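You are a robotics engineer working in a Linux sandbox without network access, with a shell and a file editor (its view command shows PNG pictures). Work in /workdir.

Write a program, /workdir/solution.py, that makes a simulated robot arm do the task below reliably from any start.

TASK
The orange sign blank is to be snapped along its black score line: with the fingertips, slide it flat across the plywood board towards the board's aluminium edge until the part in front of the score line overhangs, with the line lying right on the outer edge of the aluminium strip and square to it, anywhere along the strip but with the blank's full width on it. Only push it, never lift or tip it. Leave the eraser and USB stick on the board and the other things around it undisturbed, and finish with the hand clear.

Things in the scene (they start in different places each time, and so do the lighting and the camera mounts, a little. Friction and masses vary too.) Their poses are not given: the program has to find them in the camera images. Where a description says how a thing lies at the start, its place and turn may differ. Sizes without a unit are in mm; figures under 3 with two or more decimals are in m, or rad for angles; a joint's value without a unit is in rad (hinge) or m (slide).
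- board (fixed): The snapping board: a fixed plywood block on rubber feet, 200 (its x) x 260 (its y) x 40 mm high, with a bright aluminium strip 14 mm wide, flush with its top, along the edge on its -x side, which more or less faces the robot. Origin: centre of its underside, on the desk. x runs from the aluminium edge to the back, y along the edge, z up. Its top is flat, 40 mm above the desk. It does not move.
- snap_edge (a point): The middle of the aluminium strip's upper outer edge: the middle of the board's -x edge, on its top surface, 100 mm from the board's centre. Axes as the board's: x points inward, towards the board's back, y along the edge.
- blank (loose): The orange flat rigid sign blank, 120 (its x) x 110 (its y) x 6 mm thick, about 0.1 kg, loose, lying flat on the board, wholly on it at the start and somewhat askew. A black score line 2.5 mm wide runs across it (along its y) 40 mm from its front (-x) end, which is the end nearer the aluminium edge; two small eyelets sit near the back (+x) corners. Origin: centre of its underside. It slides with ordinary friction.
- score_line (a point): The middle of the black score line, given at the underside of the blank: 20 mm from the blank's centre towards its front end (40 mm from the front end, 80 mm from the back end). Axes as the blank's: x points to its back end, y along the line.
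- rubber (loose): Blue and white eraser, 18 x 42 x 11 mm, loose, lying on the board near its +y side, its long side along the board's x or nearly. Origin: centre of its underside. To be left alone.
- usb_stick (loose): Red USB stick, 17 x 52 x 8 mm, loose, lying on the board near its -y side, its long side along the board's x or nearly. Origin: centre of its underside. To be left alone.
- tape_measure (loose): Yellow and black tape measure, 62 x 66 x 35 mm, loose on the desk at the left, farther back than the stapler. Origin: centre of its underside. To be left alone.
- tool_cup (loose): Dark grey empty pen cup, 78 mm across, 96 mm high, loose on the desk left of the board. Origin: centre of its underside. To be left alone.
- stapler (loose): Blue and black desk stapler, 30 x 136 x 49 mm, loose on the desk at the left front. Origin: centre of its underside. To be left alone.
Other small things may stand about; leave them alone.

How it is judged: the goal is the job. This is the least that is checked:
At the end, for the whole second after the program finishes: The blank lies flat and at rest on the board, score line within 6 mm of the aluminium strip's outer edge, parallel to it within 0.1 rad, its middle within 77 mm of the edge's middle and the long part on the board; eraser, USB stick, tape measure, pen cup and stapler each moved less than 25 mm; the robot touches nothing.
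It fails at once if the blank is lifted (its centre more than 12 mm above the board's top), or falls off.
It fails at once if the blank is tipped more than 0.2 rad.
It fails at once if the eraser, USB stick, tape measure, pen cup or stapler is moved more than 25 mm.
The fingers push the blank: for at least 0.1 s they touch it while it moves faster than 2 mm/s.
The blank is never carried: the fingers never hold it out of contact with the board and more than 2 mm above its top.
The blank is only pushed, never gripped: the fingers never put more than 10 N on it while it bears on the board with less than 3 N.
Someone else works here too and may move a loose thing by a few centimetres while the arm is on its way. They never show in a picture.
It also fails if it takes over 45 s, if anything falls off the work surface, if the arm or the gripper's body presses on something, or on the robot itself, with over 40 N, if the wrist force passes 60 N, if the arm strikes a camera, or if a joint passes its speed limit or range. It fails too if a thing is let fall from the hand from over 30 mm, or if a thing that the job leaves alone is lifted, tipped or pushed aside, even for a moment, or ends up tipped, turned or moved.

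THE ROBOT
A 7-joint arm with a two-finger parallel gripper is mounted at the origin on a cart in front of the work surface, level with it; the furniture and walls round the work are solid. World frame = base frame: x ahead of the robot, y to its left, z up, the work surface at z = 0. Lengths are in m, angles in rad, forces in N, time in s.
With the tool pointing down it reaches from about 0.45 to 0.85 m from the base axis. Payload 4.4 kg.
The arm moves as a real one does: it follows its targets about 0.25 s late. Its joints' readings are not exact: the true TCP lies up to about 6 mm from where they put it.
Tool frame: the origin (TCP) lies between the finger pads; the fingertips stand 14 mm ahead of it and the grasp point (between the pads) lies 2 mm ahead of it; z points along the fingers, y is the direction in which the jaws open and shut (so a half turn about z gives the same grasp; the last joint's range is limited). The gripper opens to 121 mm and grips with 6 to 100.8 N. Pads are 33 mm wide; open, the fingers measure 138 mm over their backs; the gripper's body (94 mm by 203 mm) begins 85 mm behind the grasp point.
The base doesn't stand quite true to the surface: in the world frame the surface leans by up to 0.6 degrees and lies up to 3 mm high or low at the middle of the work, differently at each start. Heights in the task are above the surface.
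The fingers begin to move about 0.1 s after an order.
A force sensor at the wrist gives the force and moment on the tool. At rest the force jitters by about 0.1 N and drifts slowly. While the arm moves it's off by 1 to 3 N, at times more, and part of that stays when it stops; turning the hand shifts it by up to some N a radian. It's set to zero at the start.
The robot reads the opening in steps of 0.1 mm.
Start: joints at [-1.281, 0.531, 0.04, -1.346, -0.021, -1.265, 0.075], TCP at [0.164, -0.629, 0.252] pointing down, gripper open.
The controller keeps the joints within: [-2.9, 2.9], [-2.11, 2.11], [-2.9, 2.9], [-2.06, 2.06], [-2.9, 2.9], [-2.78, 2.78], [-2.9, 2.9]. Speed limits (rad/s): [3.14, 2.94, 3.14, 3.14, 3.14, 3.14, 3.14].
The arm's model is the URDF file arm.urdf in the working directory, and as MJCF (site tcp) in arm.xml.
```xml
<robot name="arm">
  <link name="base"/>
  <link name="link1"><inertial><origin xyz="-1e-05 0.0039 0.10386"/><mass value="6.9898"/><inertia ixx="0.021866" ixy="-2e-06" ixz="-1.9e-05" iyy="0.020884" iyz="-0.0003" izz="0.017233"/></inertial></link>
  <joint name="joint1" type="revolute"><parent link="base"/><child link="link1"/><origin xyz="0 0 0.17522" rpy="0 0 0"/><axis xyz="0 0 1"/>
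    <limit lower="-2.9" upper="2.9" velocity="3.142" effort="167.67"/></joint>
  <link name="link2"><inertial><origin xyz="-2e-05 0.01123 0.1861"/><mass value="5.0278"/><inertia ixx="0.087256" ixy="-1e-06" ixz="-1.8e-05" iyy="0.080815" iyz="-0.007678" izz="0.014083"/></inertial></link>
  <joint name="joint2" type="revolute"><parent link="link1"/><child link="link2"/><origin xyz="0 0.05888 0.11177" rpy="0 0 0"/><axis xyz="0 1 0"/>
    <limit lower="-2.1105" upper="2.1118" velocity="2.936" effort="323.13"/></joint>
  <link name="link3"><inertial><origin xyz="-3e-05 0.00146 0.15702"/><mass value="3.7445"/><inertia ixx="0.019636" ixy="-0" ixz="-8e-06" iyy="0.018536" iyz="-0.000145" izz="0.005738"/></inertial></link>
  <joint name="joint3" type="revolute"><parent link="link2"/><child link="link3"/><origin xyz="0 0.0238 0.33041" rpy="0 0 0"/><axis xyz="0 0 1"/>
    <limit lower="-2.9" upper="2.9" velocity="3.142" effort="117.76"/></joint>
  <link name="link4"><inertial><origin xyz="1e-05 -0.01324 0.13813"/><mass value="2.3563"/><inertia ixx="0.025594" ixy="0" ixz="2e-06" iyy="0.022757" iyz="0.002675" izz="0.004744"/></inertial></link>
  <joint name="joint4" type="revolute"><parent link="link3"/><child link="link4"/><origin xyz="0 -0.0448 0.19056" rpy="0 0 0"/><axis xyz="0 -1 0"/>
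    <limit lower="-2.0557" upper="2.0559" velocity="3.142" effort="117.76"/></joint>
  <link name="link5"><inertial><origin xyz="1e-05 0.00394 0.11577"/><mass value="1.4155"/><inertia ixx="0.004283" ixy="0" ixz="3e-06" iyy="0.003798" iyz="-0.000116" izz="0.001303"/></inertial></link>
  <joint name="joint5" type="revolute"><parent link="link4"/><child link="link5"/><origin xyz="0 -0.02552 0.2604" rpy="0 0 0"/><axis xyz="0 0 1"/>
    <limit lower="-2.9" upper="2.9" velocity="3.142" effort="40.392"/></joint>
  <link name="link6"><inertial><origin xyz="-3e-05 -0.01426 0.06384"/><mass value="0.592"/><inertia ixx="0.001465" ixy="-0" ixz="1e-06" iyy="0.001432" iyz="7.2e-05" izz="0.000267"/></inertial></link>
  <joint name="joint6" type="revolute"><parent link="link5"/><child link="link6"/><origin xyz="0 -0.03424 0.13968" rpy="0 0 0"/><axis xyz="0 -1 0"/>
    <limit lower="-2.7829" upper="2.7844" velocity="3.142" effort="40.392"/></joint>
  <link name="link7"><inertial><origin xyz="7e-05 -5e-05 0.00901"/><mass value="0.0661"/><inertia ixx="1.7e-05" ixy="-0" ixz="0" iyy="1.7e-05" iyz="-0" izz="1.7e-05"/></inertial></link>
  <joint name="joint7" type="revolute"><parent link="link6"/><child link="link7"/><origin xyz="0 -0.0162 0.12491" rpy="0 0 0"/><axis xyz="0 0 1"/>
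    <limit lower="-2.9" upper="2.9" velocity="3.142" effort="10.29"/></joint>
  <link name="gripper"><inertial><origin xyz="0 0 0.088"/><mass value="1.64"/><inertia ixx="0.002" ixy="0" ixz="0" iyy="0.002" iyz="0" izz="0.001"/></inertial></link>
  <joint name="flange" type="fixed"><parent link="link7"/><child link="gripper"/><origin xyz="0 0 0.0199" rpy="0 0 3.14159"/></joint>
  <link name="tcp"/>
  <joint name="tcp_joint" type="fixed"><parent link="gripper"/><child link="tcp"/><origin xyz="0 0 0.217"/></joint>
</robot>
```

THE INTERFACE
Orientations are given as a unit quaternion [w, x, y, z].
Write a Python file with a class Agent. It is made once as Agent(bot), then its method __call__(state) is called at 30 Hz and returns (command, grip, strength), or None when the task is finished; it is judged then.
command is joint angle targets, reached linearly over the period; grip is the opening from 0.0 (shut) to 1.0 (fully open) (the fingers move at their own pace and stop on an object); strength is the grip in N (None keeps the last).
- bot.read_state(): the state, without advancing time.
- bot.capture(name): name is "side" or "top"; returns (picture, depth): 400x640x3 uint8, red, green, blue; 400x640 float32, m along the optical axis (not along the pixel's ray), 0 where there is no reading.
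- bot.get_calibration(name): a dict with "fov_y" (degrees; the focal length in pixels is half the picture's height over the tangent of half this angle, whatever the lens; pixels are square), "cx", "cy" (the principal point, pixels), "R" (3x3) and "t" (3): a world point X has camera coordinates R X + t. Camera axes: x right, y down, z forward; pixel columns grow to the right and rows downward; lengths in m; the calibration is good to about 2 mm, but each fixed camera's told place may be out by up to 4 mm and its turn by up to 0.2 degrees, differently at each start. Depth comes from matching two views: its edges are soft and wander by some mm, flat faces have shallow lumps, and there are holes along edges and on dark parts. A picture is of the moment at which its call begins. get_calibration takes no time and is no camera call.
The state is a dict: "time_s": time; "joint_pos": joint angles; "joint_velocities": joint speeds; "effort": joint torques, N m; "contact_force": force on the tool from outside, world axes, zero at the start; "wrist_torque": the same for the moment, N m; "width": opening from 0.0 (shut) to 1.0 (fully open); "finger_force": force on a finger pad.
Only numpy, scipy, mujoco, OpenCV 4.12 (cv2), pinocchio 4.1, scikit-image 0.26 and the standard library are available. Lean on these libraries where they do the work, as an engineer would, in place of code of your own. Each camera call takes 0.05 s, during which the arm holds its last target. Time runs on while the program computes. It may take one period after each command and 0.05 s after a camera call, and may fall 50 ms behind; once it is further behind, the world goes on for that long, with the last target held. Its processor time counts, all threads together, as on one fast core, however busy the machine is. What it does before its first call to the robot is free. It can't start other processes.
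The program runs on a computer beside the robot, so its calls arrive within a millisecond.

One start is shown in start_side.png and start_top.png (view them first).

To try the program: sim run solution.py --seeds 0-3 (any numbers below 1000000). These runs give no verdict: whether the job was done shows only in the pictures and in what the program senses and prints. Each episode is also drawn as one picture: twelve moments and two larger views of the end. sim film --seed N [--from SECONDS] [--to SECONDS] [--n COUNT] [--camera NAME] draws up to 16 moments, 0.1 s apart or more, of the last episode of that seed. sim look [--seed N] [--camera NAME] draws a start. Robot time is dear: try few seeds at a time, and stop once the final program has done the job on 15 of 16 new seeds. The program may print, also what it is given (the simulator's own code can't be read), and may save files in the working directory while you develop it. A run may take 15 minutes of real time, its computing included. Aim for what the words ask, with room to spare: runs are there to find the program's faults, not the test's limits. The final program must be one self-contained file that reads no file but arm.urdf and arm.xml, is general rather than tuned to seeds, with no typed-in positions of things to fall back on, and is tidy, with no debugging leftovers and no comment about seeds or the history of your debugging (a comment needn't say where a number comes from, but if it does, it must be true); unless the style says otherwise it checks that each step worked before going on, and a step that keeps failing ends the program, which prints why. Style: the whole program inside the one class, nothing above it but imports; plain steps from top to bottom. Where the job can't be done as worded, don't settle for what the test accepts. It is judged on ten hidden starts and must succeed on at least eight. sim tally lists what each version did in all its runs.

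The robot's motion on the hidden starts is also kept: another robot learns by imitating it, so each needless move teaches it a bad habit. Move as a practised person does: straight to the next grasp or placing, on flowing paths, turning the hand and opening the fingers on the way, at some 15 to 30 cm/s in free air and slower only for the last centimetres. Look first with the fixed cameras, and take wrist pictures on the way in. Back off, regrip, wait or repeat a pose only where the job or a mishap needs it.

View /workdir/start_side.png

View /workdir/start_top.png

```bash
cd /workdir; ls -la; cat arm.xml; sim --help; nproc
```

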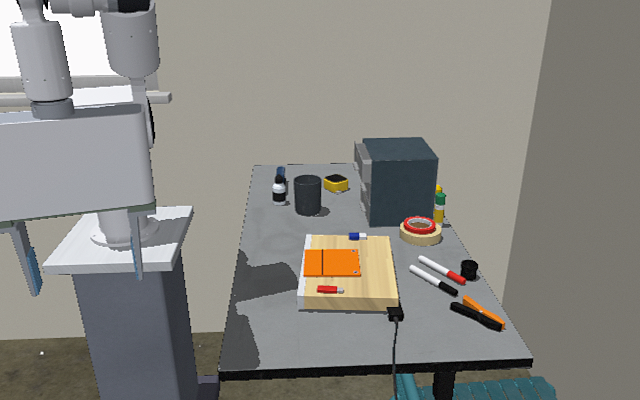

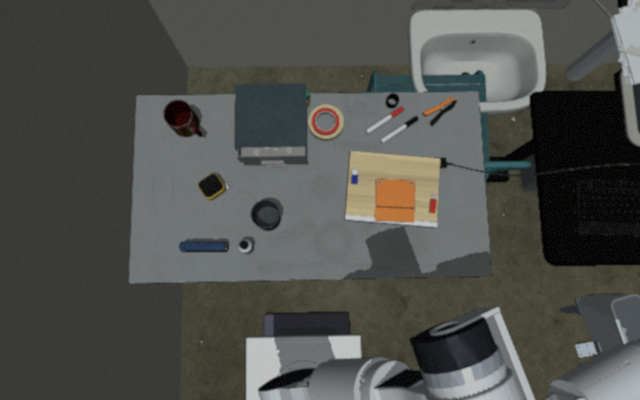

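```text
total 732
drwxr-xr-x  3 agent agent   4096 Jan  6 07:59 .
drwxr-xr-x 23 root  root    4096 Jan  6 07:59 ..
-rw-r--r--  1 agent agent   3484 Jan  1  1970 arm.urdf
-rw-r--r--  1 agent agent   2417 Jan  1  1970 arm.xml
drwxr-xr-x  2 agent agent   4096 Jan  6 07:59 pics
-rw-r--r--  1 agent agent 346866 Jan  1  1970 start_side.png
-rw-r--r--  1 agent agent 377361 Jan  1  1970 start_top.png
<mujoco model="arm">
  <compiler angle="radian" eulerseq="XYZ"/>
  <worldbody>
    <body name="link1" pos="0 0 0.17522" euler="0 0 0">
      <joint name="joint1" axis="0 0 1" range="-2.9 2.9" armature="4.79"/>
      <inertial pos="-1e-05 0.0039 0.10386" mass="6.9898" fullinertia="0.021866 0.020884 0.017233 -2e-06 -1.9e-05 -0.0003"/>
      <body name="link2" pos="0 0.05888 0.11177" euler="0 0 0">
        <joint name="joint2" axis="0 1 0" range="-2.1105 2.1118" armature="12.2"/>
        <inertial pos="-2e-05 0.01123 0.1861" mass="5.0278" fullinertia="0.087256 0.080815 0.014083 -1e-06 -1.8e-05 -0.007678"/>
        <body name="link3" pos="0 0.0238 0.33041" euler="0 0 0">
          <joint name="joint3" axis="0 0 1" range="-2.9 2.9" armature="2.65"/>
          <inertial pos="-3e-05 0.00146 0.15702" mass="3.7445" fullinertia="0.019636 0.018536 0.005738 -0 -8e-06 -0.000145"/>
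          <body name="link4" pos="0 -0.0448 0.19056" euler="0 0 0">
            <joint name="joint4" axis="0 -1 0" range="-2.0557 2.0559" armature="1.63"/>
            <inertial pos="1e-05 -0.01324 0.13813" mass="2.3563" fullinertia="0.025594 0.022757 0.004744 0 2e-06 0.002675"/>
            <body name="link5" pos="0 -0.02552 0.2604" euler="0 0 0">
              <joint name="joint5" axis="0 0 1" range="-2.9 2.9" armature="0.284"/>
              <inertial pos="1e-05 0.00394 0.11577" mass="1.4155" fullinertia="0.004283 0.003798 0.001303 0 3e-06 -0.000116"/>
              <body name="link6" pos="0 -0.03424 0.13968" euler="0 0 0">
                <joint name="joint6" axis="0 -1 0" range="-2.7829 2.7844" armature="0.27"/>
                <inertial pos="-3e-05 -0.01426 0.06384" mass="0.592" fullinertia="0.001465 0.001432 0.000267 -0 1e-06 7.2e-05"/>
                <body name="link7" pos="0 -0.0162 0.12491" euler="0 0 0">
                  <joint name="joint7" axis="0 0 1" range="-2.9 2.9" armature="0.0303"/>
                  <inertial pos="7e-05 -5e-05 0.00901" mass="0.0661" fullinertia="1.7e-05 1.7e-05 1.7e-05 -0 0 -0"/>
                  <body name="gripper" pos="0 0 0.0199" euler="0 0 3.14159">
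                    <inertial pos="0 0 0.088" mass="1.64" diaginertia="0.002 0.002 0.001"/>
                    <site name="tcp" pos="0 0 0.217"/>
                  </body>
                </body>
              </body>
            </body>
          </body>
        </body>
      </body>
    </body>
  </worldbody>
</mujoco>usage: sim [-h] {run,look,film,tally} ...

positional arguments:
  {run,look,film,tally}

options:
  -h, --help            show this help message and exit
4
```

```bash
cd /workdir; sim run --help; sim look --help; sim film --help; sim tally; ls pics; python3 -c "import mujoco,cv2,scipy,sys;print(mujoco.__version__,cv2.__version__,scipy.__version__,sys.version)"; python3 -c "import matplotlib; print(matplotlib.__version__)"
```

```text
usage: sim run [-h] [--seeds SEEDS] [--film] program

positional arguments:
  program

options:
  -h, --help     show this help message and exit
  --seeds SEEDS
  --film
usage: sim look [-h] [--seed SEED] [--camera CAMERA]

options:
  -h, --help       show this help message and exit
  --seed SEED
  --camera CAMERA
usage: sim film [-h] [--seed SEED] [--from START] [--to STOP] [--n N]
                [--camera CAMERA]

options:
  -h, --help       show this help message and exit
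  --seed SEED
  --from START
  --to STOP
  --n N
  --camera CAMERA
no runs yet
3.10.0 4.12.0 1.16.1 3.13.15 (main, Aug  5 2026, 12:25:43) [GCC 15.3.0]
Traceback (most recent call last):
  File "<string>", line 1, in <module>
    import matplotlib; print(matplotlib.__version__)
    ^^^^^^^^^^^^^^^^^
ModuleNotFoundError: No module named 'matplotlib'
```

```bash
cd /workdir; mkdir -p data; cat > grab.py <<'E'
import numpy as np, pickle, glob, time
class Agent:
    def __init__(s, bot):
        s.bot=bot
    def __call__(s, st):
        d={'state':st}
        for n in ('top','side'):
            d[n+'_cal']=s.bot.get_calibration(n)
            d[n]=[s.bot.capture(n) for _ in range(3)]
        k=len(glob.glob('/workdir/data/g*.pkl'))
        fn='/workdir/data/g_%d.pkl'%(int(abs(d['top_cal']['t'][0])*1e7))
        pickle.dump(d,open(fn,'wb'))
        print(fn); print(st); print(d['top_cal'],d['side_cal'])
        return None
E
time sim run grab.py --seeds 0-7
```

```text
seed 0: ran (1.6 s)
  peaks (forces smoothed over 0.04 s; joint_speed as a share of its limit): {'wrist_N': 0.04, 'joint_speed': 0.0}
  printed:
    /workdir/data/g_247576.pkl
    {'time_s': 0.0, 'joint_pos': array([-1.28072301,  0.53187024,  0.04041525, -1.34581943, -0.02126944,
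           -1.26507862,  0.07544863]), 'joint_velocities': array([-0.00139225, -0.0005543 , -0.00146529,  0.00064541,  0.00070056,
            0.00149471, -0.00013277]), 'effort': array([-1.02043337e-01, -4.64155370e+01, -2.12880917e+00,  1.82675725e+01,
           -1.05218668e+00,  1.78269807e-02,  4.94348502e-03]), 'contact_force': array([0., 0., 0.]), 'wrist_torque': array([-0.00386903, -0.00250263, -0.00581964]), 'finger_force': 0.0, 'width': 1.000462351387054}
    {'fov_y': 45.825784770086514, 'cx': 319.91255074692003, 'cy': 207.94248089084837, 'R': array([[ 0.00404949, -0.9999864 , -0.00328543],
           [-0.98917704, -0.00352379, -0.14668458],
           [ 0.14667101,  0.00384387, -0.98917786]]), 't': array([-0.02475769,  0.51832435,  1.29711455])} {'fov_y': 41.72387539172628, 'cx': 317.89318275647963, 'cy': 203.3025972087678, 'R': array([[ 0.99655002, -0.0804548 , -0.0203736 ],
           [-0.051763  , -0.41063747, -0.91032821],
           [ 0.06487411,  0.9082422 , -0.41338536]]), 't': array([-0.49917486,  0.06247608,  1.34444606])}
seed 1: ran (1.6 s)
  peaks (forces smoothed over 0.04 s; joint_speed as a share of its limit): {'wrist_N': 0.05, 'joint_speed': 0.0}
  printed:
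    /workdir/data/g_331921.pkl
    {'time_s': 0.0, 'joint_pos': array([-1.28070496,  0.53122394,  0.04036645, -1.34650832, -0.02126755,
           -1.26499302,  0.07538693]), 'joint_velocities': array([-1.20185429e-03, -9.45072032e-05,  1.48230949e-03,  1.52155780e-03,
            9.55973268e-04,  7.05993843e-04,  6.07691349e-04]), 'effort': array([ 3.65437845e-01, -5.00265565e+01, -1.95278917e+00,  1.67915008e+01,
           -1.00676602e+00,  6.24275769e-03,  5.01022572e-03]), 'contact_force': array([0., 0., 0.]), 'wrist_torque': array([ 0.00574288, -0.01313944,  0.00388744]), 'finger_force': 0.0, 'width': 1.000462351387054}
    {'fov_y': 45.825784770086514, 'cx': 319.91255074692003, 'cy': 207.94248089084837, 'R': array([[-0.01920172, -0.99979552,  0.00634061],
           [-0.99328771,  0.01835246, -0.11420472],
           [ 0.114065  , -0.00849098, -0.993437  ]]), 't': array([-0.03319211,  0.48881672,  1.30720711])} {'fov_y': 41.72387539172628, 'cx': 317.89318275647963, 'cy': 203.3025972087678, 'R': array([[ 0.99788591, -0.06247641, -0.01790008],
           [-0.04400214, -0.44680031, -0.89355095],
           [ 0.04782809,  0.89244954, -0.44860483]]), 't': array([-0.50053954,  0.03451312,  1.35673794])}
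seed 2: ran (1.6 s)
  peaks (forces smoothed over 0.04 s; joint_speed as a share of its limit): {'wrist_N': 0.03, 'joint_speed': 0.0}
  printed:
    /workdir/data/g_205443.pkl
    {'time_s': 0.0, 'joint_pos': array([-1.28064654,  0.53122501,  0.04039291, -1.34648265, -0.02129347,
           -1.26497164,  0.07540763]), 'joint_velocities': array([ 0.00080173,  0.00037597,  0.00070209, -0.0012065 ,  0.00054827,
            0.00081437,  0.00025246]), 'effort': array([-2.15093184e-01, -4.98556714e+01, -2.17230430e+00,  1.68269989e+01,
           -1.06011152e+00,  2.10923676e-02, -9.78963808e-04]), 'contact_force': array([0., 0., 0.]), 'wrist_torque': array([ 0.00144632,  0.00754557, -0.0041096 ]), 'finger_force': 0.0, 'width': 1.000462351387054}
    {'fov_y': 45.825784770086514, 'cx': 319.91255074692003, 'cy': 207.94248089084837, 'R': array([[-0.0288518 , -0.99949347, -0.01343073],
           [-0.98921152,  0.03048044, -0.14328823],
           [ 0.14362502,  0.00915171, -0.98958986]]), 't': array([-0.02054438,  0.50241887,  1.32103898])} {'fov_y': 41.72387539172628, 'cx': 317.89318275647963, 'cy': 203.3025972087678, 'R': array([[ 0.99729167, -0.07200962, -0.01496433],
           [-0.04308761, -0.40714356, -0.91234729],
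           [ 0.05960515,  0.91052113, -0.40914361]]), 't': array([-0.51306353,  0.07601919,  1.35263744])}
seed 3: ran (1.6 s)
  peaks (forces smoothed over 0.04 s; joint_speed as a share of its limit): {'wrist_N': 0.02, 'joint_speed': 0.0}
  printed:
    /workdir/data/g_274856.pkl
    {'time_s': 0.0, 'joint_pos': array([-1.2806691 ,  0.53121988,  0.04036636, -1.34582657, -0.02121183,
           -1.26500853,  0.07541779]), 'joint_velocities': array([ 1.07655902e-04,  8.99071850e-04, -4.00299354e-05, -4.06137182e-04,
           -1.74333764e-04, -5.82891212e-04,  4.79892452e-05]), 'effort': array([-4.74409642e-01, -5.01131793e+01, -2.31899743e+00,  1.82177063e+01,
           -1.08543632e+00, -6.02469038e-04,  5.83879575e-03]), 'contact_force': array([0., 0., 0.]), 'wrist_torque': array([-0.00382213, -0.00531346, -0.0081252 ]), 'finger_force': 0.0, 'width': 1.000462351387054}
    {'fov_y': 45.825784770086514, 'cx': 319.91255074692003, 'cy': 207.94248089084837, 'R': array([[-0.01242449, -0.99988753, -0.00839972],
           [-0.99014306,  0.01347455, -0.13941001],
           [ 0.13950751,  0.00658483, -0.99019912]]), 't': array([-0.02748563,  0.49960547,  1.31454776])} {'fov_y': 41.72387539172628, 'cx': 317.89318275647963, 'cy': 203.3025972087678, 'R': array([[ 0.99697991, -0.06927957,  0.03509123],
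           [ 0.001994  , -0.4288728 , -0.90336269],
           [ 0.07763425,  0.90070443, -0.42743942]]), 't': array([-0.51300714,  0.022471  ,  1.34619386])}
seed 4: ran (1.6 s)
  peaks (forces smoothed over 0.04 s; joint_speed as a share of its limit): {'wrist_N': 0.03, 'joint_speed': 0.0}
  printed:
    /workdir/data/g_291109.pkl
    {'time_s': 0.0, 'joint_pos': array([-1.28069549,  0.53122519,  0.04037928, -1.34645788, -0.02125944,
           -1.26500965,  0.07534983]), 'joint_velocities': array([-0.00039999, -0.0008029 , -0.00068599,  0.00053989,  0.000411  ,
           -0.00082979,  0.00023328]), 'effort': array([ 2.88765474e-01, -5.01133750e+01, -2.00550580e+00,  1.67687772e+01,
           -1.02000788e+00,  4.97864795e-03, -2.09876068e-03]), 'contact_force': array([0., 0., 0.]), 'wrist_torque': array([ 0.01509188, -0.01083962,  0.01620696]), 'finger_force': 0.0, 'width': 1.000462351387054}
    {'fov_y': 45.825784770086514, 'cx': 319.91255074692003, 'cy': 207.94248089084837, 'R': array([[-0.03133373, -0.99948841,  0.0064117 ],
           [-0.98925009,  0.03009476, -0.14310332],
           [ 0.14283715, -0.01082673, -0.98968699]]), 't': array([-0.02911095,  0.52552129,  1.29276233])} {'fov_y': 41.72387539172628, 'cx': 317.89318275647963, 'cy': 203.3025972087678, 'R': array([[ 0.99747919, -0.06930913,  0.01521576],
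           [-0.01626962, -0.43209818, -0.9016798 ],
           [ 0.06906934,  0.89915928, -0.43213658]]), 't': array([-0.51715619,  0.05102867,  1.34586371])}
seed 5: ran (1.6 s)
  peaks (forces smoothed over 0.04 s; joint_speed as a share of its limit): {'wrist_N': 0.03, 'joint_speed': 0.0}
  printed:
    /workdir/data/g_288284.pkl
    {'time_s': 0.0, 'joint_pos': array([-1.28067607,  0.5311922 ,  0.04037504, -1.34653409, -0.02124796,
           -1.2650563 ,  0.07534055]), 'joint_velocities': array([-0.000593  , -0.00124519,  0.0003269 , -0.00012771,  0.00068469,
           -0.00164117, -0.00093005]), 'effort': array([-1.59686211e-01, -4.97721762e+01, -2.13211013e+00,  1.68387734e+01,
           -1.05907763e+00,  2.91411206e-02,  7.13101897e-03]), 'contact_force': array([0., 0., 0.]), 'wrist_torque': array([-0.00127544,  0.00341394,  0.00547259]), 'finger_force': 0.0, 'width': 1.000462351387054}
    {'fov_y': 45.825784770086514, 'cx': 319.91255074692003, 'cy': 207.94248089084837, 'R': array([[-0.01837161, -0.99980359, -0.00743413],
           [-0.98795304,  0.01929556, -0.15354631],
           [ 0.1536596 ,  0.00452368, -0.98811349]]), 't': array([-0.02882841,  0.50945323,  1.31705005])} {'fov_y': 41.72387539172628, 'cx': 317.89318275647963, 'cy': 203.3025972087678, 'R': array([[ 0.99843175, -0.05254455, -0.01931596],
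           [-0.03915358, -0.40879978, -0.91178382],
           [ 0.04001291,  0.91111021, -0.41021599]]), 't': array([-0.49598812,  0.05930826,  1.36144491])}
seed 6: ran (1.6 s)
  peaks (forces smoothed over 0.04 s; joint_speed as a share of its limit): {'wrist_N': 0.03, 'joint_speed': 0.0}
  printed:
    /workdir/data/g_555257.pkl
    {'time_s': 0.0, 'joint_pos': array([-1.28073653,  0.53186217,  0.0403695 , -1.34649676, -0.02131046,
           -1.26497435,  0.07539435]), 'joint_velocities': array([ 8.22726732e-05, -5.13609751e-04, -5.28079959e-04,  1.49909621e-03,
            3.07091376e-04, -1.16947471e-03,  1.85043118e-04]), 'effort': array([ 2.77556500e-01, -4.64691988e+01, -1.98581120e+00,  1.67957548e+01,
           -1.02355396e+00,  1.22521125e-02,  1.18838947e-03]), 'contact_force': array([0., 0., 0.]), 'wrist_torque': array([0.00663958, 0.00241622, 0.00307948]), 'finger_force': 0.0, 'width': 1.000462351387054}
    {'fov_y': 45.825784770086514, 'cx': 319.91255074692003, 'cy': 207.94248089084837, 'R': array([[ 0.02290878, -0.99972771, -0.00443814],
           [-0.99103591, -0.02212472, -0.13175097],
           [ 0.1316169 ,  0.00741661, -0.99127291]]), 't': array([-0.05552574,  0.49687657,  1.32984584])} {'fov_y': 41.72387539172628, 'cx': 317.89318275647963, 'cy': 203.3025972087678, 'R': array([[ 0.99755909, -0.069782  , -0.00251486],
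           [-0.03211695, -0.42654827, -0.90389439],
           [ 0.06200285,  0.90176884, -0.4277483 ]]), 't': array([-0.50545982,  0.05398428,  1.36177347])}
seed 7: ran (1.6 s)
  peaks (forces smoothed over 0.04 s; joint_speed as a share of its limit): {'wrist_N': 0.05, 'joint_speed': 0.0}
  printed:
    /workdir/data/g_506439.pkl
    {'time_s': 0.0, 'joint_pos': array([-1.28070678,  0.5312263 ,  0.04036983, -1.3465455 , -0.02125054,
           -1.26504468,  0.07539299]), 'joint_velocities': array([ 3.61159278e-05,  1.37617213e-04,  1.17150984e-03, -7.12371603e-04,
            2.63932172e-04,  9.58916185e-04, -5.17585269e-04]), 'effort': array([-3.51984729e-01, -4.98456619e+01, -2.23419706e+00,  1.68352189e+01,
           -1.07608476e+00,  1.57383283e-02,  5.17879247e-03]), 'contact_force': array([0., 0., 0.]), 'wrist_torque': array([-0.00810476,  0.00542764,  0.01470381]), 'finger_force': 0.0, 'width': 1.000462351387054}
    {'fov_y': 45.825784770086514, 'cx': 319.91255074692003, 'cy': 207.94248089084837, 'R': array([[-0.01663906, -0.99971389,  0.01718383],
           [-0.99104385,  0.01421247, -0.1327784 ],
           [ 0.13249618, -0.01923924, -0.99099678]]), 't': array([-0.05064392,  0.49695185,  1.29498865])} {'fov_y': 41.72387539172628, 'cx': 317.89318275647963, 'cy': 203.3025972087678, 'R': array([[ 0.99793443, -0.05964032,  0.02387252],
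           [-0.00193703, -0.3993772 , -0.91678465],
           [ 0.06421147,  0.91484473, -0.39866778]]), 't': array([-0.50108446,  0.04014435,  1.3590612 ])}
8 run

real	0m15.793s
user	0m0.030s
sys	0m0.000s
```

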